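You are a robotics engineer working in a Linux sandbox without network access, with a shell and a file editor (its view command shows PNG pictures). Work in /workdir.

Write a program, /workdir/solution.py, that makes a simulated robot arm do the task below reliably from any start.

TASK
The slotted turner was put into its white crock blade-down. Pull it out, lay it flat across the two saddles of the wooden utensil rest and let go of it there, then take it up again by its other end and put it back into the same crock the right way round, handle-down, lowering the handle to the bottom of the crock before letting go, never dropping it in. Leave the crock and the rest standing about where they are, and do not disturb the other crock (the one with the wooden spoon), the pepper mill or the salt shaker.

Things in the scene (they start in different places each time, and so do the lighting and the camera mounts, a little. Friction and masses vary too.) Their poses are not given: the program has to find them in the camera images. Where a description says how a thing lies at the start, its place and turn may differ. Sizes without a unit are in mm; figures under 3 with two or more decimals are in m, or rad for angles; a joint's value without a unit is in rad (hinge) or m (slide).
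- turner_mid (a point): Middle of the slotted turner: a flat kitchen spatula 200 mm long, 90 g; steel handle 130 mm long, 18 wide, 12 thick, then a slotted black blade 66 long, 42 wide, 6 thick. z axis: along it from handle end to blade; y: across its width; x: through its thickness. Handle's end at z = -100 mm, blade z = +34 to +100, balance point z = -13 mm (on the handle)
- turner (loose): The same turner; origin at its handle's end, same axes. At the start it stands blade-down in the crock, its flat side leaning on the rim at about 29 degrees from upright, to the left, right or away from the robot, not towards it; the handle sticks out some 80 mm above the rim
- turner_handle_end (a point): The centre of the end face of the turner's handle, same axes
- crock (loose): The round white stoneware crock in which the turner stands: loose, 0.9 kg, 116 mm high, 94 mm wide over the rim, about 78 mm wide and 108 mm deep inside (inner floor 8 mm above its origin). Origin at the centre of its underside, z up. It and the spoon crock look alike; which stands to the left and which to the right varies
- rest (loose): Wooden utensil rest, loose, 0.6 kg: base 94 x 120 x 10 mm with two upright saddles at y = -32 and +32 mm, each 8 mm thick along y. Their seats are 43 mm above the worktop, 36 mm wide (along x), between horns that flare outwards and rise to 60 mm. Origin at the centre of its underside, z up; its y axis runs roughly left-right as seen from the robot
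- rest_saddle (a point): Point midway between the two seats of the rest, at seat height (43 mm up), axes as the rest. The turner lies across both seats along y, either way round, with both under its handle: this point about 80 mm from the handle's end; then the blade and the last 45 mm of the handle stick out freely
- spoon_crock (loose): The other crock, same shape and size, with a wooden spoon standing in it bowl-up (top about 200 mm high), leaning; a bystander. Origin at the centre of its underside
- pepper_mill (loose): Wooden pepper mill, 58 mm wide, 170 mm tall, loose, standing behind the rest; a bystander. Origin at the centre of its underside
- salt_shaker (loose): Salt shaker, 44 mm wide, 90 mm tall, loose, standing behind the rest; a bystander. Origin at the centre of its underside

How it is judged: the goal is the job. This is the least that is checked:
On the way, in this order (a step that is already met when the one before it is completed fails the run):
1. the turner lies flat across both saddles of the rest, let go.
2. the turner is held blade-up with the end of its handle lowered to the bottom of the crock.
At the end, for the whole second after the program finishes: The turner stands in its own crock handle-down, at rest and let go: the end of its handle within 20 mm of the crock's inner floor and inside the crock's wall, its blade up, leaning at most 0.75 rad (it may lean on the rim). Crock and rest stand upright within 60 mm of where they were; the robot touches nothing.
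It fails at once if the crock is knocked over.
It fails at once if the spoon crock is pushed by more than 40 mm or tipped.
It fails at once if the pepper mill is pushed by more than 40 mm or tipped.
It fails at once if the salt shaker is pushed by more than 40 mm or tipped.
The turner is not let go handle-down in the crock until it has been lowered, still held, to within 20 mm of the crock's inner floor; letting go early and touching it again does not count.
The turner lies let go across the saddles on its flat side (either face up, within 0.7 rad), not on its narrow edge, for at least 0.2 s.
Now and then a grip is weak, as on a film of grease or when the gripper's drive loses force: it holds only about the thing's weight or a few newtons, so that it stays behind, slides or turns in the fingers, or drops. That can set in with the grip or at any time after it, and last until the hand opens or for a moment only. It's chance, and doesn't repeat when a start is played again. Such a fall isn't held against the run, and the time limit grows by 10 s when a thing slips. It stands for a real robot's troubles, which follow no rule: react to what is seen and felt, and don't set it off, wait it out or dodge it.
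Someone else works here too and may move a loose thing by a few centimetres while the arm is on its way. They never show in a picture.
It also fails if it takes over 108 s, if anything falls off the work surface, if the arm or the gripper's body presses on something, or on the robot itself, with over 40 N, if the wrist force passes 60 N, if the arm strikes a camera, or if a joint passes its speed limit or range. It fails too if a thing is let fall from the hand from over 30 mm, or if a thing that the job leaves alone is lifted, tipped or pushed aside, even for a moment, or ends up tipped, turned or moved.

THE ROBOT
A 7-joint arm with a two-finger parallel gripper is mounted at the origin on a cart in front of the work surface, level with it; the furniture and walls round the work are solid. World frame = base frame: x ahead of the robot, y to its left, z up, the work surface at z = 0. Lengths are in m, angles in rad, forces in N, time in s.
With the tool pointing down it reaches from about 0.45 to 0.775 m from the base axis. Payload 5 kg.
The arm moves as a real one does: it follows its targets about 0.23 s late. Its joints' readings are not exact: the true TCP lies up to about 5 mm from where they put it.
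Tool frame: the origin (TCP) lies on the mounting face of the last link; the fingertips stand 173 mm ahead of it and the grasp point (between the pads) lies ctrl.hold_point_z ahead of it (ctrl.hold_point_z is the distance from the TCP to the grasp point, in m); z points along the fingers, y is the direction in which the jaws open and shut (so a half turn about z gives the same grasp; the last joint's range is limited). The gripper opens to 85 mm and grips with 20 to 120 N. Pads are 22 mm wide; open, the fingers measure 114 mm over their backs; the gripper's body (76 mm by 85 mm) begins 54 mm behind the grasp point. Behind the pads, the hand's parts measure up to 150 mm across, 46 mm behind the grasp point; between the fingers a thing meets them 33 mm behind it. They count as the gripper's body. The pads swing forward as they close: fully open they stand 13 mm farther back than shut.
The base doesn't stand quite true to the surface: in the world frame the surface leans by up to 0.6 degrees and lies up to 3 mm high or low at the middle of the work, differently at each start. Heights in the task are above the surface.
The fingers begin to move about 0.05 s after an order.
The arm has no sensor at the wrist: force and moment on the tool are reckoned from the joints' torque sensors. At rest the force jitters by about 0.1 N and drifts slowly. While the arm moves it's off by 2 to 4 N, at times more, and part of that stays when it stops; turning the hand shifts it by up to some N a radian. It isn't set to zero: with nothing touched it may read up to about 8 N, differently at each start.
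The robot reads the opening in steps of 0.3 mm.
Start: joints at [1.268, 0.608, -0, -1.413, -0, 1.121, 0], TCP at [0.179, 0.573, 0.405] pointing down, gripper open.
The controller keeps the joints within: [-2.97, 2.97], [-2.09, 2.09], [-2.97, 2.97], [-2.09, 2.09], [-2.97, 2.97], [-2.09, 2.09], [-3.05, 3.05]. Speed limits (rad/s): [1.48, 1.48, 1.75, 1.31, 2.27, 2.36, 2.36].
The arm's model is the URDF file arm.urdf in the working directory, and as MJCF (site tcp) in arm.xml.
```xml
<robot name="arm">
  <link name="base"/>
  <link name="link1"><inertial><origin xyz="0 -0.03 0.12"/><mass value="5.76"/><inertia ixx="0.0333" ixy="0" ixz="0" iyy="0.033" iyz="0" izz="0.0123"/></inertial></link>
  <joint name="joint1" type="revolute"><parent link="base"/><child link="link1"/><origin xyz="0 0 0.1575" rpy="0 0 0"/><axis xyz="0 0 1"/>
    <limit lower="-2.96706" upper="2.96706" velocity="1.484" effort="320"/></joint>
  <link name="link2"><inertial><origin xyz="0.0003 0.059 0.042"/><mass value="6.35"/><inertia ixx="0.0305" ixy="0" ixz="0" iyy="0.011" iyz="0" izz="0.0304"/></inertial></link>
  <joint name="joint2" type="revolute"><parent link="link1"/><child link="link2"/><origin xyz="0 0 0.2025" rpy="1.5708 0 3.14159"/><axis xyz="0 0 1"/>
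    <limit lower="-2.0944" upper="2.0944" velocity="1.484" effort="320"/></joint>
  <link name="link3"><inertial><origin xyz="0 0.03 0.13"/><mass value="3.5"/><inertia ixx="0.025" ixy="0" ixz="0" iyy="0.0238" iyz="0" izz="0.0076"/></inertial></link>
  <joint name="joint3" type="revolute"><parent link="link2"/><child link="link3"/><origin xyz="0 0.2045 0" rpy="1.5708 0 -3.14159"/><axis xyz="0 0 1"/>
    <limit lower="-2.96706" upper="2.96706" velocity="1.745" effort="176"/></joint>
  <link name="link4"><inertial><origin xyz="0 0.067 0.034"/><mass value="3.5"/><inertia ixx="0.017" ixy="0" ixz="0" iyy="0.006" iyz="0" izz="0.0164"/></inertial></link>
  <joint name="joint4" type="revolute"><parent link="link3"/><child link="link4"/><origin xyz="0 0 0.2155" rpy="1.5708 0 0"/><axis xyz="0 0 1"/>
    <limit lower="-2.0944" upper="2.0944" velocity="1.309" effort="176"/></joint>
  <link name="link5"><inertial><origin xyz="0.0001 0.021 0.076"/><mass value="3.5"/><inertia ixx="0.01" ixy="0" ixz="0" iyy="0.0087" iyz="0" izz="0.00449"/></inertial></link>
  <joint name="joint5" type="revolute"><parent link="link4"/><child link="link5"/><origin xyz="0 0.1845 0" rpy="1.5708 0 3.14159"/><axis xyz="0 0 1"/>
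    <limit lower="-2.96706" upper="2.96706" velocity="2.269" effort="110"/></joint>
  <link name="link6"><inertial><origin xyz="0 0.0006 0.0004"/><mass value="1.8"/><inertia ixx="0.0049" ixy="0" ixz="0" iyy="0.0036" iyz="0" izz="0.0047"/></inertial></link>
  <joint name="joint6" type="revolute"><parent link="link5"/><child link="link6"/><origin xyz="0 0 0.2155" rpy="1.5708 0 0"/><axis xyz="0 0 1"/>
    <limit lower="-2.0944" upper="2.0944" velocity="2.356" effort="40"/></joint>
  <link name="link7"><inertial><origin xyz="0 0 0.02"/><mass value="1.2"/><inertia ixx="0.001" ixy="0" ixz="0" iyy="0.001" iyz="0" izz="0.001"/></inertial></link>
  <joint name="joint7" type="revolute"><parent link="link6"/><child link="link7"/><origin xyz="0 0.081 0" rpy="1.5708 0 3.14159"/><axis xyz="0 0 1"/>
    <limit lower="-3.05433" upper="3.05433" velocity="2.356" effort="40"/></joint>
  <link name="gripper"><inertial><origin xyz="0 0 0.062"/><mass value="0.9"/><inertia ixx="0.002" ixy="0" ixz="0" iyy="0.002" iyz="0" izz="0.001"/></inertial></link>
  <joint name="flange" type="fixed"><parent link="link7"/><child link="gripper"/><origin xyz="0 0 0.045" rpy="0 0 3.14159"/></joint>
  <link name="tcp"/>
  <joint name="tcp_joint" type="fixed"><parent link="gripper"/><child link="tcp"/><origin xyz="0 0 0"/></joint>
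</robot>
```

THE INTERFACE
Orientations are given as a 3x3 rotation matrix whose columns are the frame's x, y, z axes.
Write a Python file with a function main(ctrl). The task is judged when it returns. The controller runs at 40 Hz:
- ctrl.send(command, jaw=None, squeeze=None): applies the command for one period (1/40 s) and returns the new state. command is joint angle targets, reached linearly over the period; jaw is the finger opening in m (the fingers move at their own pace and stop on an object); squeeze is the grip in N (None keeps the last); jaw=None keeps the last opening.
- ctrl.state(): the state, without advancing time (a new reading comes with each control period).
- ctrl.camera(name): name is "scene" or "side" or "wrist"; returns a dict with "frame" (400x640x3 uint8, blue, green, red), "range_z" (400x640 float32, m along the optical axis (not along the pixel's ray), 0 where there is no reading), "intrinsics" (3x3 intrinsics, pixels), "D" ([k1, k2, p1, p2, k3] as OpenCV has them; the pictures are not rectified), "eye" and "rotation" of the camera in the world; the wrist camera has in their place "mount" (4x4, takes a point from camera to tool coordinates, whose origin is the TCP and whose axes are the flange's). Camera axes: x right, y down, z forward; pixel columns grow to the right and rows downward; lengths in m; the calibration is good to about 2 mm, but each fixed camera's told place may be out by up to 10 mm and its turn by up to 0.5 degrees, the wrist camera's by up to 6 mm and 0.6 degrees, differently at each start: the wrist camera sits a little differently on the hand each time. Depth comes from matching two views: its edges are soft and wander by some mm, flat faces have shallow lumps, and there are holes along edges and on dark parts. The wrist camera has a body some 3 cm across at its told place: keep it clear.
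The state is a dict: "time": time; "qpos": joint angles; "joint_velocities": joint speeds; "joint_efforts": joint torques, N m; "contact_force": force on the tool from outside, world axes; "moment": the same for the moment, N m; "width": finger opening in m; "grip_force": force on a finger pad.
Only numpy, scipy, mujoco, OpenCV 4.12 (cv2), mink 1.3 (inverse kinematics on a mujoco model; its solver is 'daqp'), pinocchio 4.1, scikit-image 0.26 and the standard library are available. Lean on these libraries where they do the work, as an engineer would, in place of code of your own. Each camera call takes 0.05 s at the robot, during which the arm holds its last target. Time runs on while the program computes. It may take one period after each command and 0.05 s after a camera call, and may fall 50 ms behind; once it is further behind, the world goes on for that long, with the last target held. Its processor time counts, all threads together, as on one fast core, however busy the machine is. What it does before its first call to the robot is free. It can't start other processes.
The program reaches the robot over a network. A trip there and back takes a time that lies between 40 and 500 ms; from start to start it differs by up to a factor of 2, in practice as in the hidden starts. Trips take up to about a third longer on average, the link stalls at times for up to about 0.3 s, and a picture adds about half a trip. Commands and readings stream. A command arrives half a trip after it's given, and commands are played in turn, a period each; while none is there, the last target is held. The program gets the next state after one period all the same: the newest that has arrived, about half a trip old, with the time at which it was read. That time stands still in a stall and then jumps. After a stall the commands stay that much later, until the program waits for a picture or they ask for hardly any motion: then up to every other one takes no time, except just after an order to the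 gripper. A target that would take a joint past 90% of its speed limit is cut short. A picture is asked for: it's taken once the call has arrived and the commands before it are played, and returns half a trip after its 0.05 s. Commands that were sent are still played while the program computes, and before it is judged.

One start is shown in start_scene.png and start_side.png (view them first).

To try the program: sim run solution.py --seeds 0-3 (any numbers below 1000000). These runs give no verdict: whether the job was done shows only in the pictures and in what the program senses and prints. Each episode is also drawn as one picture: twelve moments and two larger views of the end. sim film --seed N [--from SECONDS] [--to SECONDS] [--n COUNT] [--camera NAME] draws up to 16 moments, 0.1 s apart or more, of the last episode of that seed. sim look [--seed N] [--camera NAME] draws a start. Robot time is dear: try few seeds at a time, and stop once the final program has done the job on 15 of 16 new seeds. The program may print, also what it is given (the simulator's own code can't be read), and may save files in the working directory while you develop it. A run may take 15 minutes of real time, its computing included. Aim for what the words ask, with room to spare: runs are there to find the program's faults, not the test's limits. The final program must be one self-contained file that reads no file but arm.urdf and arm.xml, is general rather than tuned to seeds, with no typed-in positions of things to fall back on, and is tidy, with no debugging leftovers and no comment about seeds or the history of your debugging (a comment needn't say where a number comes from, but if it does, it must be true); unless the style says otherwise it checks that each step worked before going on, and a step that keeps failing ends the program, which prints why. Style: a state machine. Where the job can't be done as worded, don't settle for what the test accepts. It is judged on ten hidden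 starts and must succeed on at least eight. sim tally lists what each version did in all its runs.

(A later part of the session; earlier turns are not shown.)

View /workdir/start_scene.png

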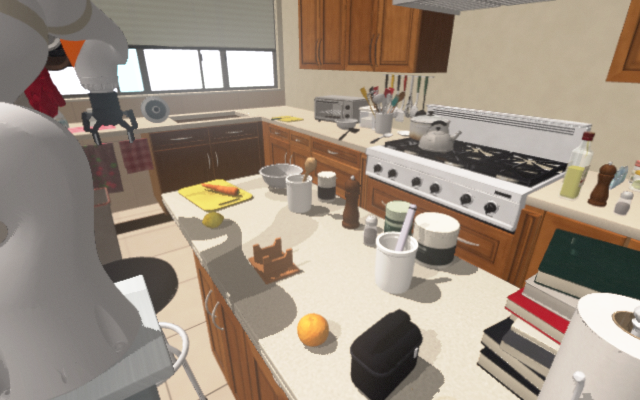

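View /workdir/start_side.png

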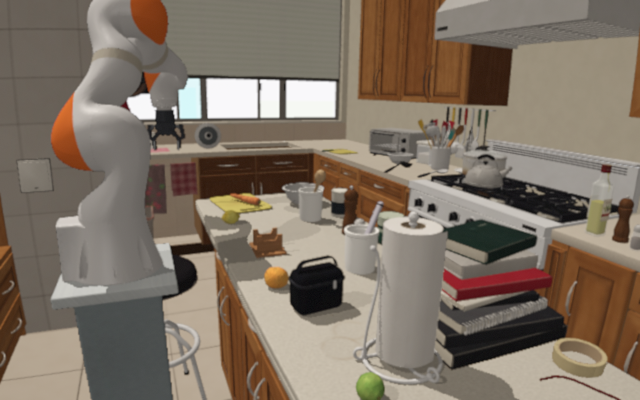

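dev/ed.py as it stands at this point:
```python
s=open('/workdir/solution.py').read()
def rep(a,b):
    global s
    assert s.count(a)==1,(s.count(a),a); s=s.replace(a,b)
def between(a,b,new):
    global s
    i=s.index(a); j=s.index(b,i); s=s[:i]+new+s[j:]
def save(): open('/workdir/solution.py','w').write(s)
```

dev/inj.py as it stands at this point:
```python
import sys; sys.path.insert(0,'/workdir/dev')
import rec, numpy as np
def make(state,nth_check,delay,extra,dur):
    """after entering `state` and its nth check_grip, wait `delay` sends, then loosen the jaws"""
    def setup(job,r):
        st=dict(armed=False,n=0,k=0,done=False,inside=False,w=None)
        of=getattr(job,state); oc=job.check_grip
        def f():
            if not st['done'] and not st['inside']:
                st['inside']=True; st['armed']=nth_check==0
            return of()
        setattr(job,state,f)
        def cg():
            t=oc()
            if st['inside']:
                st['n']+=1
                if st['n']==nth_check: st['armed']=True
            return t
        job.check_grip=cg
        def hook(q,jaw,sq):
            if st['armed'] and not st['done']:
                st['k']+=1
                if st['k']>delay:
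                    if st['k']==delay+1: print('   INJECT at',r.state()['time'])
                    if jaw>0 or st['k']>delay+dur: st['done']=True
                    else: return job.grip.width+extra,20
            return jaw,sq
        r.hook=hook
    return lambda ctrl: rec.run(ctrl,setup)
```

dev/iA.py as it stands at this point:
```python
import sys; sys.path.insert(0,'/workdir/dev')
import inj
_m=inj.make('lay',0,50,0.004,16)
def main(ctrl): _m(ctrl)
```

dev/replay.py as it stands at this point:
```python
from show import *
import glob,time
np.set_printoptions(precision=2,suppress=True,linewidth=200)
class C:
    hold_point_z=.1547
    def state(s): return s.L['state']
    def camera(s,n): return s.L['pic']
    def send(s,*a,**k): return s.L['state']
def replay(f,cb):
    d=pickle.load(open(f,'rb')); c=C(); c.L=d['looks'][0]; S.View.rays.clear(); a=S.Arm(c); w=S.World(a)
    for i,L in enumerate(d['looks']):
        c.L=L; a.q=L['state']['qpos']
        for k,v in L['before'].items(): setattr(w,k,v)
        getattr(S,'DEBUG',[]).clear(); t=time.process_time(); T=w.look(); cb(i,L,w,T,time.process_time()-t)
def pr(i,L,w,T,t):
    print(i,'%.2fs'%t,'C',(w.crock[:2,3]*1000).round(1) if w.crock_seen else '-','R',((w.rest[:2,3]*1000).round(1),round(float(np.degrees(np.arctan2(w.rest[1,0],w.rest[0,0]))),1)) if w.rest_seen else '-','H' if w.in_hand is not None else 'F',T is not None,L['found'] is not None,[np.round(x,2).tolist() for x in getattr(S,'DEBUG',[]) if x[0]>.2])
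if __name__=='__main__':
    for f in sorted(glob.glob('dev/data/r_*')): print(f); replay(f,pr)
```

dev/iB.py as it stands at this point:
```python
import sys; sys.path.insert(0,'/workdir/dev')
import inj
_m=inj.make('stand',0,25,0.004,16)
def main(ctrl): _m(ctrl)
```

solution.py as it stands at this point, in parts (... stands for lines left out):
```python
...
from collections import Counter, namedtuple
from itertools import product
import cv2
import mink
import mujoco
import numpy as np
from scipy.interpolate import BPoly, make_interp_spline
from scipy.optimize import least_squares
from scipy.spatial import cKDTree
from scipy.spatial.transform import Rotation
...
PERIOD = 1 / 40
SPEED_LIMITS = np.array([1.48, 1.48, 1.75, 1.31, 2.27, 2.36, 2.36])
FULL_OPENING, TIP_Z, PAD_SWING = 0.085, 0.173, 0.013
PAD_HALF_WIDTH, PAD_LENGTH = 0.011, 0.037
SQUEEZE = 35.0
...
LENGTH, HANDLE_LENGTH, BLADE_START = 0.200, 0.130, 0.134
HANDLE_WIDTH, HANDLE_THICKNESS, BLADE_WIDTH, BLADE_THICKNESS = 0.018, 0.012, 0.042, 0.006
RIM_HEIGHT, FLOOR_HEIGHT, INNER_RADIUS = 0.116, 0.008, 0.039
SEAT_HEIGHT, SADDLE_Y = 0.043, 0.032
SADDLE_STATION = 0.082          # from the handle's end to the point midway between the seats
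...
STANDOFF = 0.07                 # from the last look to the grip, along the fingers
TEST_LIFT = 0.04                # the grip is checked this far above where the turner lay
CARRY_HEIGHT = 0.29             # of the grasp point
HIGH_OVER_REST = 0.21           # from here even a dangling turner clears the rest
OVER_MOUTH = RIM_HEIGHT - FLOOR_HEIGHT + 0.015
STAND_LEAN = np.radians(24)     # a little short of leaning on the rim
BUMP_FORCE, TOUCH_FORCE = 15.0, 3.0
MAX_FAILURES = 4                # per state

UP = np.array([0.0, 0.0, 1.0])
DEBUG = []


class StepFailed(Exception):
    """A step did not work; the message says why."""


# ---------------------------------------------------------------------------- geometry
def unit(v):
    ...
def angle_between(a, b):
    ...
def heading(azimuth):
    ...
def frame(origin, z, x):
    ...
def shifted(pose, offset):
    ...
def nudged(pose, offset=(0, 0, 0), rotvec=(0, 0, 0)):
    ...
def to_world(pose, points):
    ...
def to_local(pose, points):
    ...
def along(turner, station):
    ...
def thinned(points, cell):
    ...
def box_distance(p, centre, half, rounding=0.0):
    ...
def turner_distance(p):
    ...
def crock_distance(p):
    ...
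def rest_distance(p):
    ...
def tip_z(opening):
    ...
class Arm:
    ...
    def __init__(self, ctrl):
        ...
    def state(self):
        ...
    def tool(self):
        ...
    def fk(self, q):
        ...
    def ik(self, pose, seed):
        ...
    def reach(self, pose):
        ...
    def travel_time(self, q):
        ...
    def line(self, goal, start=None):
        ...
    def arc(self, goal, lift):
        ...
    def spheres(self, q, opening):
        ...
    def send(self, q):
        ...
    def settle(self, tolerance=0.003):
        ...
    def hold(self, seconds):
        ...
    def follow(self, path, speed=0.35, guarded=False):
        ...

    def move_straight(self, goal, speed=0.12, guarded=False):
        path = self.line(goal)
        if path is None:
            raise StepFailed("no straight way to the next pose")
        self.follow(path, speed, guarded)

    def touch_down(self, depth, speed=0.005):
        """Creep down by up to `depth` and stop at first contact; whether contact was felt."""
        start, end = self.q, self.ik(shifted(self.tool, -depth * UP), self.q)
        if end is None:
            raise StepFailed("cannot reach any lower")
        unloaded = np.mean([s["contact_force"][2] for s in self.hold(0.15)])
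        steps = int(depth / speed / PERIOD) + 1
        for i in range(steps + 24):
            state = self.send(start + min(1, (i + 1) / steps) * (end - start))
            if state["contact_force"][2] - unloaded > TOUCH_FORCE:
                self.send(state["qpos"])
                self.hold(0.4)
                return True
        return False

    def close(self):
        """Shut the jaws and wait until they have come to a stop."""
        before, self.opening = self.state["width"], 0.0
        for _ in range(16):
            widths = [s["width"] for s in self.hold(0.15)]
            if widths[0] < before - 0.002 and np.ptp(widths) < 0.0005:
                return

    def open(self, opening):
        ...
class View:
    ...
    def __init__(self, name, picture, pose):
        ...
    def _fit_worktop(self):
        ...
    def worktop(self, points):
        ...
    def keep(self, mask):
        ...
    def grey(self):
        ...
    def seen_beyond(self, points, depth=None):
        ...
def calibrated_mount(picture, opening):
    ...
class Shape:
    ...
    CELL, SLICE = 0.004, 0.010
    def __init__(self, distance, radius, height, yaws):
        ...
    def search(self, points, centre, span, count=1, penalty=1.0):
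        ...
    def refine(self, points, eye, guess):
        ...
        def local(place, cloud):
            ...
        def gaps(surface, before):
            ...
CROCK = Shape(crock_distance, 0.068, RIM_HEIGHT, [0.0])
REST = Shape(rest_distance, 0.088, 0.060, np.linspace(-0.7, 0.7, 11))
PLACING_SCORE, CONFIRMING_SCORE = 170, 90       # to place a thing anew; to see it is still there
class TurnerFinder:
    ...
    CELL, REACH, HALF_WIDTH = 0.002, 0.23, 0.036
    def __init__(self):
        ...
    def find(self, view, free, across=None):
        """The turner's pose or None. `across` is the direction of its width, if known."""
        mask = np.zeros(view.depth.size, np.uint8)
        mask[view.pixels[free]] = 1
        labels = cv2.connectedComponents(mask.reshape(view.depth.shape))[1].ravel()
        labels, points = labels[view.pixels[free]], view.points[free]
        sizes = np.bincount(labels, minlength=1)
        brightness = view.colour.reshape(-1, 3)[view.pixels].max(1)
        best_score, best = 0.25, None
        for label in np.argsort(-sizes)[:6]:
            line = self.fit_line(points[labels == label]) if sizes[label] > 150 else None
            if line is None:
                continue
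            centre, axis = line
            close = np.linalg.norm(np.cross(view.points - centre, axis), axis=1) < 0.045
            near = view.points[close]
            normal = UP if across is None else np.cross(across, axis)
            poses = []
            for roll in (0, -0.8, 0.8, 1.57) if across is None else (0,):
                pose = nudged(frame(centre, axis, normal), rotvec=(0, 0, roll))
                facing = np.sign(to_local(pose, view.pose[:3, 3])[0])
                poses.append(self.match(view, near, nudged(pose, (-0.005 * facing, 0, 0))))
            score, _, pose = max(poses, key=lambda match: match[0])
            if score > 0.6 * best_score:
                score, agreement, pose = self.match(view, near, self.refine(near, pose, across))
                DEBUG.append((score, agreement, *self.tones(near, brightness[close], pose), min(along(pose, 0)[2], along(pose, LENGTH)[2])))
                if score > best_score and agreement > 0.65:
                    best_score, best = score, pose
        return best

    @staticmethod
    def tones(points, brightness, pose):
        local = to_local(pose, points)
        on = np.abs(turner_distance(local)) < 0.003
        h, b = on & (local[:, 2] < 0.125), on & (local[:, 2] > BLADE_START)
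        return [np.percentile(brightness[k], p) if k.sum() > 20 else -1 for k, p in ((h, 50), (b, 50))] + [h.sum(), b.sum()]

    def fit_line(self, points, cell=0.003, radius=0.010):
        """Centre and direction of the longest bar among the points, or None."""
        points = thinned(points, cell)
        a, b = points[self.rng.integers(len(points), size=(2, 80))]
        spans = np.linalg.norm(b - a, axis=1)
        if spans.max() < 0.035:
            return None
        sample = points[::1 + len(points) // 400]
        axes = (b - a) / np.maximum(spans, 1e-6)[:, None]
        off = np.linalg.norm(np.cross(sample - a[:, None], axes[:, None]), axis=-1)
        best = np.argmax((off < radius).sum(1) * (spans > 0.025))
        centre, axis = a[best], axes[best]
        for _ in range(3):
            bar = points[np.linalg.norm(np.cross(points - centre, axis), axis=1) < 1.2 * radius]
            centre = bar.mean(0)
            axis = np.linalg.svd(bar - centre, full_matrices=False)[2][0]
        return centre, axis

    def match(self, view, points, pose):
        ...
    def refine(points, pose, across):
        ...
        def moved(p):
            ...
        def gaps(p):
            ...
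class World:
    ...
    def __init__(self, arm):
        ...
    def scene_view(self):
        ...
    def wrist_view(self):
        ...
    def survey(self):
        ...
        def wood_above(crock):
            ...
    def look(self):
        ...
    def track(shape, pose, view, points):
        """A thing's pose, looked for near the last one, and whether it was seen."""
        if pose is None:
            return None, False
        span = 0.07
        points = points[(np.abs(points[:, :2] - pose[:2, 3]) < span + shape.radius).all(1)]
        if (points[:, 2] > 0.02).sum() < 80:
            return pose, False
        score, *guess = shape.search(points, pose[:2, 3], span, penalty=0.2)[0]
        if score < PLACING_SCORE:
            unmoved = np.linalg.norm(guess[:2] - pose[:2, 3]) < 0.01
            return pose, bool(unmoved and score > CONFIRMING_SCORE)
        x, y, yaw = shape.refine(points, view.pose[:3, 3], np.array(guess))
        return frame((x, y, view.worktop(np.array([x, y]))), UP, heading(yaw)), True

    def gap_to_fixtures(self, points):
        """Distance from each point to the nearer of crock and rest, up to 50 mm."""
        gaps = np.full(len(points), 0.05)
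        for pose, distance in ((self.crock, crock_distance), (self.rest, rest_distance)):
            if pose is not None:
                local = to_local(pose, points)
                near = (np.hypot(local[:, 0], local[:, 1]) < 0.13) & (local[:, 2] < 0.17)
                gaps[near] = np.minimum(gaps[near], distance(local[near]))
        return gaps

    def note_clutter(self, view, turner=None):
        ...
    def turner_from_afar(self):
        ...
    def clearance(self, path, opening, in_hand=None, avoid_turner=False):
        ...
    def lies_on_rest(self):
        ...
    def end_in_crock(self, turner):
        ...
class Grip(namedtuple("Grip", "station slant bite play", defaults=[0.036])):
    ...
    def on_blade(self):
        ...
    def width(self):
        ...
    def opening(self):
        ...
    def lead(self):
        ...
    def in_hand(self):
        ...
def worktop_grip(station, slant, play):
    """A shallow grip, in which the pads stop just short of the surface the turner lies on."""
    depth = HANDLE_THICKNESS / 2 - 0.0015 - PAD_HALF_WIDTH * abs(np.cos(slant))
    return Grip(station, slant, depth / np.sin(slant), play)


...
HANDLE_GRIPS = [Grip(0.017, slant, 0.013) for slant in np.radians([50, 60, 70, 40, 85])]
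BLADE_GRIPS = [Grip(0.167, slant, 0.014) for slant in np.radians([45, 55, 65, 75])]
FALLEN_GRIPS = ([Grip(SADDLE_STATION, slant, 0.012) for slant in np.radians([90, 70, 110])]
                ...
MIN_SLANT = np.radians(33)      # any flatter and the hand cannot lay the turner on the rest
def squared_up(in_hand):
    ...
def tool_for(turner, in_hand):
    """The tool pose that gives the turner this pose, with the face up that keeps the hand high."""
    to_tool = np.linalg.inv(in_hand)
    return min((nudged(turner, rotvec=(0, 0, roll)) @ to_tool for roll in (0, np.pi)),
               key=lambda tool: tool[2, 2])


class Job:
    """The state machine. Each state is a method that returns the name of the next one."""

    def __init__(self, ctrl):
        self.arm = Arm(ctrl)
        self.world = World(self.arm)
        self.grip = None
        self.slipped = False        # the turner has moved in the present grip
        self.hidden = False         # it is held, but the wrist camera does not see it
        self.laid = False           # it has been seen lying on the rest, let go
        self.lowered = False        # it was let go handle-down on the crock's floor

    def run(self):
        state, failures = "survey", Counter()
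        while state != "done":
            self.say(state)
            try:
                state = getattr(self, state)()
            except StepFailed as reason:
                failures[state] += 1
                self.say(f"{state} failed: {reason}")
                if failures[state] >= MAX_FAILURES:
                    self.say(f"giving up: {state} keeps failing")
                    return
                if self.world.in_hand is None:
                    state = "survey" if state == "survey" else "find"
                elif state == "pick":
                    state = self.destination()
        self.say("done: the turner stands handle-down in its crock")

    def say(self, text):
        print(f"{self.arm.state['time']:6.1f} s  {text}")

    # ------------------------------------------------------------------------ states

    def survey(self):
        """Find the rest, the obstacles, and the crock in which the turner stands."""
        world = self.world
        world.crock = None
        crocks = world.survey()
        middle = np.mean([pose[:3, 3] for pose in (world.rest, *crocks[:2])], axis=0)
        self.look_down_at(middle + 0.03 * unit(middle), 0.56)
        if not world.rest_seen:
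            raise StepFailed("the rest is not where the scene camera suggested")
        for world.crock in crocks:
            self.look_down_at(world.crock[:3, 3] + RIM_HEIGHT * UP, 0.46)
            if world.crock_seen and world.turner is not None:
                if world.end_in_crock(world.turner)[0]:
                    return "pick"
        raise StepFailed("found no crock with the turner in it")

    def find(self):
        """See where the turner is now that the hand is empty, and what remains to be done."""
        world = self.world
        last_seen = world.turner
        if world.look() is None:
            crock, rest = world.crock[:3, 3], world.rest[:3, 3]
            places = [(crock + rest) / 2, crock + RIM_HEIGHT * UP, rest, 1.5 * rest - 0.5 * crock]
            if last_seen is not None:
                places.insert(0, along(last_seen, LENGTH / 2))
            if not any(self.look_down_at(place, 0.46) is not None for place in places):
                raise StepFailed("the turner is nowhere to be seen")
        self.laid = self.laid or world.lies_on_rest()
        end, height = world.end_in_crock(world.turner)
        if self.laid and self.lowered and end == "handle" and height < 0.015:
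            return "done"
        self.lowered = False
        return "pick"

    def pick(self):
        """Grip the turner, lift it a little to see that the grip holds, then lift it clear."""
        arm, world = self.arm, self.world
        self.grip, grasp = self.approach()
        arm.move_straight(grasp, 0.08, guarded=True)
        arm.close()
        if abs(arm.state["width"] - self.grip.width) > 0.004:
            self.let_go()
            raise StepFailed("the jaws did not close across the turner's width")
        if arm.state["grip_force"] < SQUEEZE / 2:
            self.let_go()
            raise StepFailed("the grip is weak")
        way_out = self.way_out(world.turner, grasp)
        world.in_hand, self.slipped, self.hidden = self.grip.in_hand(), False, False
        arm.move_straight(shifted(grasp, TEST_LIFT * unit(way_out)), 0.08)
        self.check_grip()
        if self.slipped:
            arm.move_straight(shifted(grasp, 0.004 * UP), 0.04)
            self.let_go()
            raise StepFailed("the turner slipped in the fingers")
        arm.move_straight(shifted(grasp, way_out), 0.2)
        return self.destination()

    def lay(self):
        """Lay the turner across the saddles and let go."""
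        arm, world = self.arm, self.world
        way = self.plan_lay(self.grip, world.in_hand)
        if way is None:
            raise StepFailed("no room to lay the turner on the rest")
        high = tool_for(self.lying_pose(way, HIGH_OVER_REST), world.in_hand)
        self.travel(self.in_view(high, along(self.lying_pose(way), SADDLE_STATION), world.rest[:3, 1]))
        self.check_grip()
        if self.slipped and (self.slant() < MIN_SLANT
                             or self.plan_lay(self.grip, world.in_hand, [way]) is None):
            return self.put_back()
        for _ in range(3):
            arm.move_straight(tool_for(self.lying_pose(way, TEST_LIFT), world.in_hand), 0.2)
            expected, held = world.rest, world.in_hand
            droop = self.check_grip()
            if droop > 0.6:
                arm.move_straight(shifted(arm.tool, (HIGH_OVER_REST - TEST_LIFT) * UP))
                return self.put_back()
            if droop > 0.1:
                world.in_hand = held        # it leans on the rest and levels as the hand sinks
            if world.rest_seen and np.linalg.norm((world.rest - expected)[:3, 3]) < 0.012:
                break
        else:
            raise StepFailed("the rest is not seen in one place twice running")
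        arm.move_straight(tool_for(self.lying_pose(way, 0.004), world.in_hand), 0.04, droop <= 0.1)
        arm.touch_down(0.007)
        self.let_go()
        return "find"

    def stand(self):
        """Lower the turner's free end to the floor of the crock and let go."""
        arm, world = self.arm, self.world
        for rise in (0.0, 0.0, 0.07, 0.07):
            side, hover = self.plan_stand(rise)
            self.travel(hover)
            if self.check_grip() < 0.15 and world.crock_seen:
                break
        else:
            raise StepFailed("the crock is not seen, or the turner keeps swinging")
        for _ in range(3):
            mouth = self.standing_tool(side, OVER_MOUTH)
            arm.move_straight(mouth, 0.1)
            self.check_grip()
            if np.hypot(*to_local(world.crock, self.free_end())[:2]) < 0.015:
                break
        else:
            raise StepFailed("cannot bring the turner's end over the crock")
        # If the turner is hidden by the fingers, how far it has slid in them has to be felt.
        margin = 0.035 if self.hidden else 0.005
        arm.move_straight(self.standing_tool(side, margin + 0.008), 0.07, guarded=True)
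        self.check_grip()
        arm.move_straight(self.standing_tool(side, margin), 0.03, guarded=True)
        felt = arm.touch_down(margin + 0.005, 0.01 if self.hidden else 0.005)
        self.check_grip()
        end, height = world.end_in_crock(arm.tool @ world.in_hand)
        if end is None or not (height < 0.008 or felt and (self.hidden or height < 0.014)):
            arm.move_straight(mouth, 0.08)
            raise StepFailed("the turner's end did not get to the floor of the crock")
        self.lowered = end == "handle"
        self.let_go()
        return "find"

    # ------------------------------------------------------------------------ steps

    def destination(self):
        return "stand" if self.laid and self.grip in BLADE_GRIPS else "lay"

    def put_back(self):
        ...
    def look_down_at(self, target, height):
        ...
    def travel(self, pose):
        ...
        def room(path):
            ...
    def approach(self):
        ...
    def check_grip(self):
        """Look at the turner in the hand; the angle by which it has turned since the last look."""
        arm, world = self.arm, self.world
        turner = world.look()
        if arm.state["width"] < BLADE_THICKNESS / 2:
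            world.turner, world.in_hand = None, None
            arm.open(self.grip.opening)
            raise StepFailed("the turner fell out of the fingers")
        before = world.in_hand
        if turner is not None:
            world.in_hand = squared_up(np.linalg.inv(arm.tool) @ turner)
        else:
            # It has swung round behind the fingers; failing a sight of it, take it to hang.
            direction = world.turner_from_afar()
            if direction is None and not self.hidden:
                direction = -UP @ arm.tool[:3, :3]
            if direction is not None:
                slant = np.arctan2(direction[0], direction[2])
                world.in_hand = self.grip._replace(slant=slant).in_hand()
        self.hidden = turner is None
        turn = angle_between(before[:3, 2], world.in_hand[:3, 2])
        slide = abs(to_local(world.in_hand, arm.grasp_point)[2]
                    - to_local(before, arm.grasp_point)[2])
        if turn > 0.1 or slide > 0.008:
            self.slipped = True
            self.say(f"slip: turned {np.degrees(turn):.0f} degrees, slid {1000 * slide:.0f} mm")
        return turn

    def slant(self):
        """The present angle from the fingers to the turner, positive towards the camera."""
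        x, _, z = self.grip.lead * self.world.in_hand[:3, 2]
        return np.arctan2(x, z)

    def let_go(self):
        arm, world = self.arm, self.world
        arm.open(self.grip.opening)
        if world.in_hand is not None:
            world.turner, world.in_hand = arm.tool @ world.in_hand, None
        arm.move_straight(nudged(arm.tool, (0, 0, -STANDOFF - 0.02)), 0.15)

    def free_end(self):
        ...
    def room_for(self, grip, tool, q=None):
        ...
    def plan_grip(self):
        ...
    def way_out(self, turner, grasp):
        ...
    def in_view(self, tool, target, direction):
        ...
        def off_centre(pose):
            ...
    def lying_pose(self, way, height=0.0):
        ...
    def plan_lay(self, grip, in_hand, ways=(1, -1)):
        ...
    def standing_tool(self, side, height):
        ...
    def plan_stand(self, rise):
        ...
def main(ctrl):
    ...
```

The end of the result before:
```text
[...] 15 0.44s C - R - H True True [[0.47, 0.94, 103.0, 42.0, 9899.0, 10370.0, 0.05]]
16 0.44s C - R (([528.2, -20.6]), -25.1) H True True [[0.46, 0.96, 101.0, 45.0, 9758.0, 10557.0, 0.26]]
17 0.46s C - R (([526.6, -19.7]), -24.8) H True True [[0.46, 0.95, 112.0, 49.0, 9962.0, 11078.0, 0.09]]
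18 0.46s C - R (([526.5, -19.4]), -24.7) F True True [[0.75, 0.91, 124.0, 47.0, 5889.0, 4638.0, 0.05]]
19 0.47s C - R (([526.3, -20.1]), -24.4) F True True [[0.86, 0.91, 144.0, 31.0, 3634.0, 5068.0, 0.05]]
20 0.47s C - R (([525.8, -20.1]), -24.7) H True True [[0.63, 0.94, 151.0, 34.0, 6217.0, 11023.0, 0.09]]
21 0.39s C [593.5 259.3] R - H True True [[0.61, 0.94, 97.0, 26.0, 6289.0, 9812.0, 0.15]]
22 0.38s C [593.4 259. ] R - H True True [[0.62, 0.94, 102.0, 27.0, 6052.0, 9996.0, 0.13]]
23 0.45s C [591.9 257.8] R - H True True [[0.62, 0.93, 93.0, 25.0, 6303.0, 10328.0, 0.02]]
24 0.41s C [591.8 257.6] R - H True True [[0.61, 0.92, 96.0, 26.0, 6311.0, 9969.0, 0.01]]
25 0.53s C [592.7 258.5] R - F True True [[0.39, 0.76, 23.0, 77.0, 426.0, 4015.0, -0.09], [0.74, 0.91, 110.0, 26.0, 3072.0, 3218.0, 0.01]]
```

```bash
cd /workdir; python - <<'E'
import sys; sys.path.insert(0,'dev')
from ed import *
rep("DEBUG = []\n","")
between("                DEBUG.append(","    def fit_line(self",'''                if score > best_score and agreement > 0.75 and self.plausible(view, close, pose):
                    best_score, best = score, pose
        return best

    @staticmethod
    def plausible(view, close, pose):
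        """Whether the pose is above the worktop, with a blade darker than its handle."""
        ends = along(pose, np.array([[0], [LENGTH]]))
        if (ends[:, 2] - view.worktop(ends)).min() < -0.008:
            return False
        local = to_local(pose, view.points[close])
        brightness = view.colour.reshape(-1, 3)[view.pixels[close]].max(1)
        on = np.abs(turner_distance(local)) < 0.003
        handle = brightness[on & (local[:, 2] < HANDLE_LENGTH)]
        blade = brightness[on & (local[:, 2] > BLADE_START)]
        if len(handle) < 100:
            return False
        return len(blade) < 100 or np.median(blade) < 0.85 * np.median(handle)

''')
rep("        brightness = view.colour.reshape(-1, 3)[view.pixels].max(1)\n","")
rep("best_score, best = 0.25, None","best_score, best = 0.28, None")
between("        if score < PLACING_SCORE:","    def gap_to_fixtures",'''        if score > PLACING_SCORE:
            x, y, yaw = shape.refine(points, view.pose[:3, 3], np.array(guess))
            pose = frame((x, y, 0), UP, heading(yaw))
        elif score < CONFIRMING_SCORE or np.linalg.norm(guess[:2] - pose[:2, 3]) > 0.01:
            return pose, False
        return shifted(pose, (view.worktop(pose[:3, 3]) - pose[2, 3]) * UP), True

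''')
between("    def touch_down(","    def close(self)",'''    def touch_down(self, depth, lead):
        """Creep down by up to `depth` and stop at first contact; whether contact was felt.

        The target runs only `lead` ahead of the last reported height, so a slow or stalled link
        does not make the contact any harder."""
        start, top = self.q, self.tool[2, 3]
        end = self.ik(shifted(self.tool, -depth * UP), start)
        if end is None:
            raise StepFailed("cannot reach any lower")
        unloaded = np.mean([s["contact_force"][2] for s in self.hold(0.15)])
        state, sunk, periods_at_depth = self.state, 0.0, 0
        while periods_at_depth < 24:
            slack = top - self.fk(state["qpos"])[2, 3] + lead - sunk
            sunk = min(depth, sunk + np.clip(slack, 0.0004 * PERIOD, 0.012 * PERIOD))
            periods_at_depth += sunk == depth
            state = self.send(start + sunk / depth * (end - start))
            if state["contact_force"][2] - unloaded > TOUCH_FORCE:
                self.send(state["qpos"])
                self.hold(0.4)
                return True
        return False

''')
rep("        arm.touch_down(0.007)\n","""        # Held between the saddles, the turner cannot give by tilting: the contact is stiffer.
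        arm.touch_down(0.007, 0.0005 if self.grip.station == SADDLE_STATION else 0.0013)
""")
between("        # If the turner is hidden by the fingers","    # ------------------------------------------------------------------------ steps",'''        try:
            self.lower_to_floor(side)
        except StepFailed:
            if world.in_hand is not None:
                arm.move_straight(mouth, 0.08)
            raise
        self.lowered = self.grip.on_blade
        self.let_go()
        return "find"

''')
rep("    def slant(self):",'''    def lower_to_floor(self, side):
        """From the crock's mouth down until the turner's end is felt, or seen, on the floor."""
        arm, world = self.arm, self.world
        # If the turner is hidden by the fingers, how far it has slid in them has to be felt.
        margin = 0.035 if self.hidden else 0.004
        arm.move_straight(self.standing_tool(side, margin + 0.01), 0.07, guarded=True)
        self.check_grip()
        arm.move_straight(self.standing_tool(side, margin), 0.03, guarded=True)
        felt = arm.touch_down(margin + 0.007, 0.0035 if self.hidden else 0.002)
        self.check_grip()
        end, height = world.end_in_crock(arm.tool @ world.in_hand)
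        if end is None or not (height < 0.008 or felt and (self.hidden or height < 0.014)):
            raise StepFailed("the turner's end did not get to the floor of the crock")

    def slant(self):''')
rep('''            arm.move_straight(shifted(grasp, 0.004 * UP), 0.04)
            self.let_go()
''','''            self.set_back_down(grasp)
''')
rep("    def let_go(self):",'''    def set_back_down(self, grasp):
        """Undo the test lift and let go; in the crock, only until the end is back on the floor."""
        arm, world = self.arm, self.world
        end, height = world.end_in_crock(arm.tool @ world.in_hand)
        way_back = (grasp - arm.tool)[:3, 3]
        room = height if end else -way_back[2]
        share = np.clip((room - 0.005) / -way_back[2], 0, 1)
        arm.move_straight(shifted(arm.tool, share * way_back), 0.03)
        self.let_go()

    def let_go(self):''')
rep('''        if arm.state["width"] < BLADE_THICKNESS / 2:
            world.turner, world.in_hand = None, None
            arm.open(self.grip.opening)
''','''        if arm.state["width"] < BLADE_THICKNESS / 2 or (
                turner is None and max(s["grip_force"] for s in arm.hold(0.3)) < 0.1):
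            world.turner, world.in_hand = None, None
            self.let_go()
''')
rep("HANDLE_THICKNESS / 2 - 0.0015 - PAD","HANDLE_THICKNESS / 2 - 0.002 - PAD")
rep('''            places = [(crock + rest) / 2, crock + RIM_HEIGHT * UP, rest, 1.5 * rest - 0.5 * crock]
''','''            places = [rest + share * (crock - rest) for share in (0.5, 1.0, 0.0, -0.6, 1.5)]
''')
rep("self.look_down_at(place, 0.46) is not None","self.look_down_at(place, 0.5) is not None")
save()
E
cat > dev/replay2.py <<'E'
from replay import *
def pr(i,L,w,T,t):
    if (T is None)!=(L['found'] is None): print(' ',i,'now',T is not None, None if L['found'] is None else L['found'][:3,3])
for f in sorted(glob.glob('dev/data/r_*')): print(f); replay(f,pr)
E
python dev/replay2.py; mkdir -p dev/old; mv dev/data/r_* dev/old
cat >> dev/inj.py <<'E'
def loose(state,force,nth=0,firm_after=None):
    """on entering `state` (or after its nth check), ease the jaws until the pads press with about `force`"""
    def setup(job,r):
        st=dict(jaw=None,done=False,n=0,inside=False); of=getattr(job,state); oc=job.check_grip
        def ease():
            st['done']=True; st['jaw']=job.grip.width-0.0005
            for i in range(40):
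                g=job.arm.hold(0.45)[-1]['grip_force']
                if g<force: break
                st['jaw']+=min(1.2e-4,max(1e-5,(g-force)*0.6e-5))
            print('   LOOSE',r.state()['time'],st['jaw'],g)
        def f():
            st['inside']=True
            if not st['done'] and nth==0: ease()
            return of()
        def cg():
            if st['done'] and firm_after is not None and st['n']>=nth+firm_after: st['jaw']=None; job.arm.hold(.3)
            t=oc()
            if st['inside']:
                st['n']+=1
                if st['n']==nth and not st['done']: ease()
            return t
        setattr(job,state,f); job.check_grip=cg
        def hook(q,jaw,sq):
            if jaw>0: st['jaw']=None
            return (jaw,sq) if st['jaw'] is None else (st['jaw'],sq)
        r.hook=hook
    return lambda ctrl: rec.run(ctrl,setup)
E
mk(){ echo "import sys; sys.path.insert(0,'/workdir/dev')
import inj
_m=inj.$2
def main(ctrl): _m(ctrl)" > dev/$1.py; }
mk iL1 "loose('lay',3.0)"
sim run dev/iA.py --seeds 4; sim run dev/iB.py --seeds 5;  sim run dev/iL1.py --seeds 7
```

```text
dev/data/r_0.1082.pkl
dev/data/r_0.1150.pkl
dev/data/r_0.1151.pkl
dev/data/r_0.1239.pkl
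  10 now False [ 0.63 -0.49  0.11]
  11 now False [ 0.63 -0.49  0.11]
  12 now False [ 0.66 -0.51  0.17]
  13 now False [ 0.61 -0.48  0.11]
  14 now False [ 0.68 -0.5   0.14]
dev/data/r_0.1290.pkl
dev/data/r_0.1369.pkl
dev/data/r_0.1373.pkl
  0 now False [ 0.63 -0.26 -0.09]
  9 now False [ 0.78  0.27 -0.09]
  10 now False [ 0.78  0.27 -0.09]
  11 now False [ 0.78  0.28 -0.09]
seed 4: ran (65.03 s, 2.9 s of it while the program computed)
  peaks (forces smoothed over 0.04 s; joint_speed as a share of its limit): {'wrist_N': 10.41, 'joint_speed': 0.71}
  printed:
       0.0 s  survey
       look 0 t=4.4 ['R335'] C None R [492.7  -4.3   0.8] 15.4 None w=85.1 g=0
       look 1 t=6.5 ['C429', 'R227'] C [644.7 208.1  -0.6] R [496.3  -5.3  -0.5] 14.6 free o=[656.9 136.4 184.3] ax=[-0.09, 0.49, -0.87] roll=-0.00 w=85.1 g=0
       6.7 s  pick
       look 2 t=9.1 ['C497', 'R412'] C [641.2 207.9  -0.7] R [493.9  -6.6   1.4] 14.0 free o=[655.6 135.  184.2] ax=[-0.11, 0.48, -0.87] roll=-0.03 w=53.9 g=0
       look 3 t=13.1 ['C340', 'R408'] C [641.4 207.7  -0.4] R [493.3  -7.1   1.7] 15.0 held a=50.1 yawy=0.6 gp=[-4.3  0.2 13.9] w=17.3 g=35
      13.7 s  lay
       INJECT at 14.975
       look 4 t=16.3 ['C357', 'R310'] C [643.9 209.7   3.2] R [494.8  -4.6   1.5] 14.6 None w=0.0 g=0
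      17.7 s  lay failed: the turner fell out of the fingers
      17.7 s  find
       look 5 t=18.9 ['C451', 'R303'] C [643.5 210.2   3.2] R [494.   -4.7   1.3] 14.3 free o=[ 569.8 -218.7    8.8] ax=[-0.35, 0.91, 0.22] roll=-0.25 w=53.9 g=0
      19.1 s  pick
       look 6 t=21.1 ['R43'] C [643.5 210.2   3.2] R [494.   -4.7   1.3] 14.3 free o=[ 567.4 -218.5    7.3] ax=[-0.36, 0.9, 0.24] roll=-0.20 w=53.9 g=0
       look 7 t=25.2 ['R66'] C [643.5 210.2   3.2] R [494.   -4.7   1.3] 14.3 held a=90.2 yawy=1.0 gp=[-6.1 -1.5 82.7] w=17.1 g=37
      26.4 s  lay
       look 8 t=28.5 ['R98'] C [643.5 210.2   3.2] R [494.   -4.7   1.3] 14.3 held a=90.3 yawy=1.2 gp=[-6.2 -1.7 82.3] w=17.1 g=37
       look 9 t=30.7 ['R171'] C [643.5 210.2   3.2] R [492.6  -5.5   1.7] 14.0 held a=90.3 yawy=1.0 gp=[-6.1 -1.6 82.4] w=17.1 g=37
       touch True after 4.1 mm [ 0.  -0.5 -0.8 -0.9 -0.9 -0.7 -0.7 -0.6 -0.7 -0.7 -0.7 -0.6 -0.9 -0.7 -0.9 -0.6 -0.6 -0.7 -0.6 -0.6 -0.5 -0.6 -0.5 -0.6 -0.5 -0.5 -0.8 -0.8 -0.7 -0.6 -0.6 -0.6 -0.7
     -0.8 -0.8 -0.8 -0.7 -0.6 -0.6 -0.6 -0.8 -0.7 -0.6 -0.7 -0.6  0.4  1.6  2.9  4.2  6.   9.5  7.9]
      38.6 s  find
       look 10 t=39.8 ['R225'] C [643.5 210.2   3.2] R [493.1  -5.4   1.7] 14.2 free o=[513.4 -84.   50. ] ax=[-0.25, 0.97, 0.01] roll=-0.01 w=53.9 g=0
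      39.9 s  pick
       look 11 t=45.1 ['R237'] C [643.5 210.2   3.2] R [491.3  -5.6  -0.5] 14.3 free o=[509.  -84.3  48. ] ax=[-0.23, 0.97, 0.01] roll=-0.00 w=78.0 g=0
       look 12 t=49.1 ['R217'] C [643.5 210.2   3.2] R [491.   -5.7   0. ] 14.3 held a=44.7 yawy=0.9 gp=[  1.4  -1.9 170.8] w=41.2 g=40
      50.3 s  stand
       look 13 t=52.4 ['C414'] C [644.7 204.6  -0. ] R [491.   -5.7   0. ] 14.3 held a=39.2 yawy=-0.9 gp=[ -2.   -0.1 174.1] w=41.2 g=40
       look 14 t=54.3 ['C307'] C [644.5 204.1  -0.6] R [491.   -5.7   0. ] 14.3 held a=39.2 yawy=-0.2 gp=[ -2.1   0.8 174.5] w=41.2 g=40
       look 15 t=57.0 ['C600'] C [643.7 204.1  -0.2] R [491.   -5.7   0. ] 14.3 held a=39.2 yawy=-0.6 gp=[ -2.    0.5 174.1] w=41.2 g=40
       touch True after 5.4 mm [0.  0.1 0.1 0.3 0.2 0.2 0.3 0.6 1.1 1.2 1.2 1.4 1.6 1.5 1.4 1.2 1.2 1.  1.9 3.7 5.8 7.6 9.6 7.3]
       look 16 t=60.9 ['C618'] C [643.6 204.    0. ] R [491.   -5.7   0. ] 14.3 held a=39.5 yawy=-0.8 gp=[ -2.1   0.4 174.2] w=41.2 g=41
      62.2 s  find
       look 17 t=63.3 ['C539'] C [644.3 204.7  -0. ] R [491.   -5.7   0. ] 14.3 free o=[621.8 187.9  11.6] ax=[0.42, 0.29, 0.86] roll=0.01 w=78.0 g=0
      63.5 s  done: the turner stands handle-down in its crock
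    /workdir/dev/data/r_0.1290.pkl Grip(station=0.167, slant=np.float64(0.7853981633974483), bite=0.014, play=0.036)
seed 4 drawn, picture: /workdir/pics/film_21_4.png
1 run
seed 5: ran (101.1 s, 4.22 s of it while the program computed)
  peaks (forces smoothed over 0.04 s; joint_speed as a share of its limit): {'wrist_N': 6.26, 'joint_speed': 0.71}
  printed:
       0.0 s  survey
       look 0 t=4.0 ['R343'] C None R [464.5  64.2  -2.1] -1.8 None w=85.1 g=0
       look 1 t=6.3 ['C448'] C [ 576.3 -282.8   -5.1] R [464.5  64.2  -2.1] -1.8 free o=[ 626.1 -334.3  180.3] ax=[-0.34, 0.35, -0.87] roll=0.02 w=85.1 g=0
       6.5 s  pick
       look 2 t=10.1 ['C480'] C [ 572.1 -281.6   -4.9] R [464.5  64.2  -2.1] -1.8 free o=[ 626.2 -334.4  180.2] ax=[-0.35, 0.36, -0.87] roll=0.02 w=53.9 g=0
       look 3 t=14.2 ['C308'] C [ 572.2 -282.    -4.8] R [464.5  64.2  -2.1] -1.8 held a=50.0 yawy=0.9 gp=[-4.  -1.  13.7] w=17.3 g=37
      14.8 s  lay
       look 4 t=16.8 ['R138'] C [ 572.2 -282.    -4.8] R [464.5  64.2  -0.6] -1.8 held a=50.0 yawy=1.0 gp=[ 4.2  0.8 14.4] w=17.3 g=37
       look 5 t=19.0 ['R224'] C [ 572.2 -282.    -4.8] R [463.9  61.8  -1.6] -2.5 held a=50.0 yawy=0.2 gp=[ 4.2 -0.1 13.2] w=17.3 g=37
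       touch True after 4.3 mm [0.  0.1 0.6 0.6 0.6 0.7 0.7 1.  1.  1.  0.9 1.  0.8 0.7 0.6 0.6 0.6 0.5 1.3 2.1 2.6 3.4 3.9 4.5 5.2 4.4]
      24.2 s  find
       look 6 t=25.3 ['R276'] C [ 572.2 -282.    -4.8] R [463.7  61.7  -1.1] -2.7 free o=[459.7 -20.4  46.6] ax=[0.06, 1.0, 0.01] roll=0.00 w=53.9 g=0
      25.4 s  pick
       look 7 t=31.1 ['R260'] C [ 572.2 -282.    -4.8] R [461.9  62.6  -3. ] -2.7 free o=[458.5 -16.   45.2] ax=[0.04, 1.0, 0.01] roll=-0.01 w=78.0 g=0
       look 8 t=35.0 ['R293'] C [ 572.2 -282.    -4.8] R [461.9  62.4  -2.8] -2.6 held a=64.8 yawy=-0.6 gp=[ -2.4   0.3 170.1] w=40.9 g=39
      36.2 s  stand
       INJECT at 36.8
       look 9 t=39.1 ['C541'] C [ 571.6 -285.5   -4.5] R [461.9  62.4  -2.8] -2.6 None w=0.0 g=0
      40.6 s  stand failed: the turner fell out of the fingers
      40.6 s  find
       look 10 t=41.7 ['C585'] C [ 572.8 -285.3   -3.9] R [461.9  62.4  -2.8] -2.6 None w=78.0 g=0
       look 11 t=44.8 ['C760', 'R183'] C [ 575.7 -280.9   -5.5] R [465.2  62.6  -1.4] -1.9 free o=[506.6 -90.3   2.3] ax=[-0.31, 0.88, 0.35] roll=0.08 w=85.1 g=0
      44.9 s  pick
       look 12 t=47.5 ['R195'] C [ 575.7 -280.9   -5.5] R [463.   61.9  -1.8] -3.3 free o=[504.9 -91.5   2.8] ax=[-0.31, 0.89, 0.34] roll=0.03 w=78.0 g=0
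       look 13 t=52.5 ['R245'] C [ 575.7 -280.9   -5.5] R [463.4  61.6  -1.4] -3.3 free o=[504.8 -93.    1.7] ax=[-0.31, 0.89, 0.35] roll=0.03 w=53.9 g=0
       look 14 t=56.5 ['R241'] C [ 575.7 -280.9   -5.5] R [463.3  61.5  -1.4] -3.3 held a=90.0 yawy=1.9 gp=[-6.4 -0.8 81.5] w=17.1 g=37
      57.8 s  lay
       look 15 t=59.7 ['R104'] C [ 575.7 -280.9   -5.5] R [463.3  61.5  -1.7] -3.3 held a=89.9 yawy=0.7 gp=[ 6.3  1.4 83.3] w=17.1 g=37
       look 16 t=61.8 ['R169'] C [ 575.7 -280.9   -5.5] R [463.3  61.5  -2. ] -3.3 held a=89.9 yawy=2.0 gp=[ 6.3  1.  82.4] w=17.1 g=37
       touch True after 3.8 mm [0.  0.2 0.3 0.4 0.3 0.3 0.3 0.3 0.1 0.3 0.3 0.4 0.5 0.6 0.6 0.7 0.7 0.9 0.9 0.9 0.9 0.8 0.8 0.8 0.8 0.8 0.9 1.1 1.3 1.  0.9 1.  1.  0.8 0.5 0.4 0.5 0.5 0.5 0.5 1.2 2.3
     3.6 5.  6.3 7.6 6.7]
      69.2 s  find
       look 17 t=70.3 ['R217'] C [ 575.7 -280.9   -5.5] R [463.   62.2  -1.8] -3.3 free o=[457.1 -19.   45.5] ax=[0.07, 1.0, 0.02] roll=-0.03 w=53.9 g=0
      70.4 s  pick
       look 18 t=75.0 ['R270'] C [ 575.7 -280.9   -5.5] R [462.4  62.   -3. ] -3.4 free o=[460.6 -18.8  45.3] ax=[0.05, 1.0, 0.01] roll=0.00 w=78.0 g=0
       look 19 t=79.0 ['R295'] C [ 575.7 -280.9   -5.5] R [461.9  61.7  -2.8] -3.2 held a=60.8 yawy=2.6 gp=[ -2.6  -1.1 169.3] w=40.9 g=39
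      80.2 s  stand
       look 20 t=82.5 ['C354'] C [ 573.5 -282.9   -4.3] R [461.9  61.7  -2.8] -3.2 held a=64.8 yawy=-0.0 gp=[ -2.4  -0.3 170.7] w=40.9 g=39
       look 21 t=84.8 [] C [ 573.5 -282.9   -4.3] R [461.9  61.7  -2.8] -3.2 held a=64.8 yawy=3.0 gp=[ -2.3   2.4 171.6] w=40.9 g=39
      85.3 s  stand failed: no straight way to the next pose
      85.3 s  stand
       look 22 t=87.8 ['C305'] C [ 571.9 -284.6   -4.5] R [461.9  61.7  -2.8] -3.2 held a=64.8 yawy=2.7 gp=[ -2.4   1.5 170.8] w=40.9 g=39
       look 23 t=90.1 [] C [ 571.9 -284.6   -4.5] R [461.9  61.7  -2.8] -3.2 held a=64.9 yawy=-0.7 gp=[ -2.4  -0.9 172. ] w=40.9 g=39
       look 24 t=92.8 ['C315'] C [ 570.7 -285.1   -4.9] R [461.9  61.7  -2.8] -3.2 held a=64.8 yawy=-0.3 gp=[ -2.4  -0.3 171. ] w=40.9 g=39
       touch True after 6.4 mm [ 0.   0.1  0.3  0.2  0.2  0.3  0.4  1.   0.7  0.9  1.   0.7  0.6  0.6  0.6  0.6  0.5 -0.  -0.   1.1  2.5  3.7  5.1  6.3  6.6  2.8]
       look 25 t=96.9 ['C461'] C [ 570.5 -285.    -4.9] R [461.9  61.7  -2.8] -3.2 held a=65.5 yawy=-0.2 gp=[ -2.4  -0.  169.8] w=40.9 g=39
      98.2 s  find
       look 26 t=99.3 ['C485'] C [ 570.6 -285.2   -4.7] R [461.9  61.7  -2.8] -3.2 free o=[ 543.2 -285.6    5.9] ax=[0.51, -0.02, 0.86] roll=0.02 w=78.0 g=0
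      99.6 s  done: the turner stands handle-down in its crock
    /workdir/dev/data/r_0.1239.pkl Grip(station=0.167, slant=np.float64(1.1344640137963142), bite=0.014, play=0.036)
seed 5 drawn, picture: /workdir/pics/film_22_5.png
1 run
seed 7: ran (90.26 s, 3.94 s of it while the program computed)
  peaks (forces smoothed over 0.04 s; joint_speed as a share of its limit): {'wrist_N': 11.8, 'joint_speed': 0.71}
  printed:
       0.0 s  survey
       look 0 t=4.0 ['R352'] C None R [442.8  43.3  -0.9] 27.7 None w=85.1 g=0
       look 1 t=6.1 ['C467', 'R100'] C [ 569.3 -233.7   -3.3] R [442.8  43.3   0.1] 27.7 free o=[ 612.9 -290.2  181.2] ax=[-0.31, 0.39, -0.87] roll=0.01 w=85.1 g=0
       6.3 s  pick
       look 2 t=9.7 ['C503'] C [ 567.1 -234.3   -3.1] R [442.8  43.3   0.1] 27.7 free o=[ 613.8 -292.2  182.5] ax=[-0.31, 0.38, -0.87] roll=-0.01 w=53.9 g=0
       look 3 t=13.6 ['C319'] C [ 566.8 -234.3   -3.1] R [442.8  43.3   0.1] 27.7 held a=50.1 yawy=0.4 gp=[-3.8 -1.3 13.4] w=17.3 g=37
      14.2 s  lay
       LOOSE 20.425 0.017939440449386834 2.5375404953956604
       look 4 t=22.4 ['R392'] C [ 566.8 -234.3   -3.1] R [447.   45.2  -1.6] 27.7 None w=17.9 g=2
      23.2 s  slip: turned 90 degrees, slid 0 mm
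      23.2 s  the turner hangs too steeply to be laid: into the crock, for a new grip
      23.2 s  stand
       look 5 t=25.3 ['C488', 'R371'] C [ 570.8 -238.7   -2.7] R [444.3  39.9  -4.8] 26.4 None w=17.9 g=2
      26.2 s  slip: turned 26 degrees, slid 1 mm
       look 6 t=27.8 ['C467', 'R127'] C [ 569.2 -236.9   -3. ] R [444.3  39.9  -3.3] 26.4 None w=17.9 g=2
       look 7 t=30.4 ['C246', 'R409'] C [ 570.2 -235.2   -2.9] R [442.7  41.3  -3. ] 28.1 None w=17.9 g=2
       look 8 t=33.5 ['C384', 'R61'] C [ 570.9 -231.6   -3.1] R [442.7  41.3  -3. ] 28.1 None w=17.9 g=2
       touch True after 35.0 mm [ 0.   0.   0.2  0.2  0.1  0.2 -0.1  0.   0.1  0.2  0.1  0.7  0.3  0.1  0.4  0.1  0.2  0.3 -0.2 -0.2  0.4  0.4 -0.2 -0.5 -0.9 -1.1 -1.  -0.7 -0.6 -0.3 -0.2 -0.2 -0.5
     -0.4  0.3  0.4 -0.  -0.1  0.3  0.1 -0.  -0.  -0.   0.7  0.7  0.7  0.9  1.   0.9  0.7  0.6  0.3 -0.   3.6  3.8  3.6  5.2 -0.9]
       look 9 t=41.6 ['C378'] C [ 568.7 -236.3   -3. ] R [442.7  41.3  -3. ] 28.1 None w=17.9 g=2
      43.4 s  find
       look 10 t=44.8 ['C588', 'R140'] C [ 570.1 -233.4   -3.1] R [442.7  41.3  -1.5] 28.1 None w=53.9 g=0
       look 11 t=47.3 ['C431'] C [ 570.1 -233.    -3.3] R [442.7  41.3  -1.5] 28.1 free o=[ 602.1 -171.3  183.5] ax=[-0.23, -0.41, -0.88] roll=-0.01 w=85.1 g=0
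      47.5 s  pick
       look 12 t=50.0 ['C520', 'R325'] C [ 570.1 -235.8   -2.8] R [443.1  43.6  -0.7] 27.8 free o=[ 601.2 -171.2  183.5] ax=[-0.19, -0.43, -0.88] roll=-0.02 w=53.9 g=0
       look 13 t=53.7 ['C329', 'R247'] C [ 570.  -235.6   -2.9] R [443.5  43.3  -0.8] 28.1 held a=50.1 yawy=0.6 gp=[-3.5 -1.  14.4] w=17.3 g=35
      54.4 s  lay
       look 14 t=57.5 ['R144'] C [ 570.  -235.6   -2.9] R [443.5  43.3  -4.1] 28.1 held a=50.1 yawy=0.6 gp=[ 3.7  1.3 14.7] w=17.3 g=35
       look 15 t=59.7 ['R254'] C [ 570.  -235.6   -2.9] R [441.5  43.8  -2.6] 27.6 held a=50.1 yawy=1.0 gp=[ 3.7 -0.4 14.1] w=17.3 g=35
       touch True after 3.6 mm [ 0.  -0.1  0.   0.1  0.1  0.  -0.6 -0.3 -0.2 -0.1  0.2 -0.1 -0.3 -0.4 -0.7 -0.2 -0.3  1.   4.1  7.2 10.8 12.9  7.8]
      64.6 s  find
       look 16 t=65.6 ['R262'] C [ 570.  -235.6   -2.9] R [441.6  44.4  -3.1] 27.7 free o=[404.7 117.6  46.8] ax=[0.45, -0.89, -0.01] roll=-0.01 w=53.9 g=0
      65.8 s  pick
       look 17 t=71.7 ['R244'] C [ 570.  -235.6   -2.9] R [444.7  44.4  -1.4] 27.5 free o=[409.8 115.9  48. ] ax=[0.43, -0.9, -0.0] roll=-0.02 w=78.0 g=0
       look 18 t=75.4 ['R227'] C [ 570.  -235.6   -2.9] R [444.5  44.2  -1.1] 27.3 held a=44.9 yawy=-0.4 gp=[ -1.9   1.  170.9] w=41.2 g=40
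      76.5 s  stand
       look 19 t=78.5 ['C429'] C [ 567.6 -233.7   -3.2] R [444.5  44.2  -1.1] 27.3 held a=44.8 yawy=-0.9 gp=[ -1.5   0.5 171. ] w=41.2 g=40
       look 20 t=80.2 ['C218'] C [ 567.  -234.4   -3.4] R [444.5  44.2  -1.1] 27.3 held a=44.8 yawy=-0.9 gp=[ -1.5   0.3 171.4] w=41.2 g=40
       look 21 t=82.8 ['C600'] C [ 566.6 -233.6   -3.3] R [444.5  44.2  -1.1] 27.3 held a=44.8 yawy=-0.9 gp=[ -1.6   0.4 170.1] w=41.2 g=40
       touch True after 4.6 mm [ 0.   0.2  0.1  0.4  0.4  0.5  0.4  0.4  0.6  0.7  0.5  0.1 -0.1  0.   0.2  1.8  4.7  6.9  9.3  9.2  4.1]
       look 22 t=86.2 ['C631'] C [ 566.5 -233.5   -3.1] R [444.5  44.2  -1.1] 27.3 held a=45.0 yawy=0.8 gp=[ -1.5   2.1 171.1] w=41.2 g=40
      87.5 s  find
       look 23 t=88.5 ['C570'] C [ 567.2 -233.3   -3. ] R [444.5  44.2  -1.1] 27.3 free o=[ 551.5 -210.6    8.9] ax=[0.3, -0.42, 0.86] roll=-0.03 w=78.0 g=0
      88.7 s  done: the turner stands handle-down in its crock
    /workdir/dev/data/r_0.0977.pkl Grip(station=0.167, slant=np.float64(0.7853981633974483), bite=0.014, play=0.036)
seed 7 drawn, picture: /workdir/pics/film_23_7.png
1 run
```

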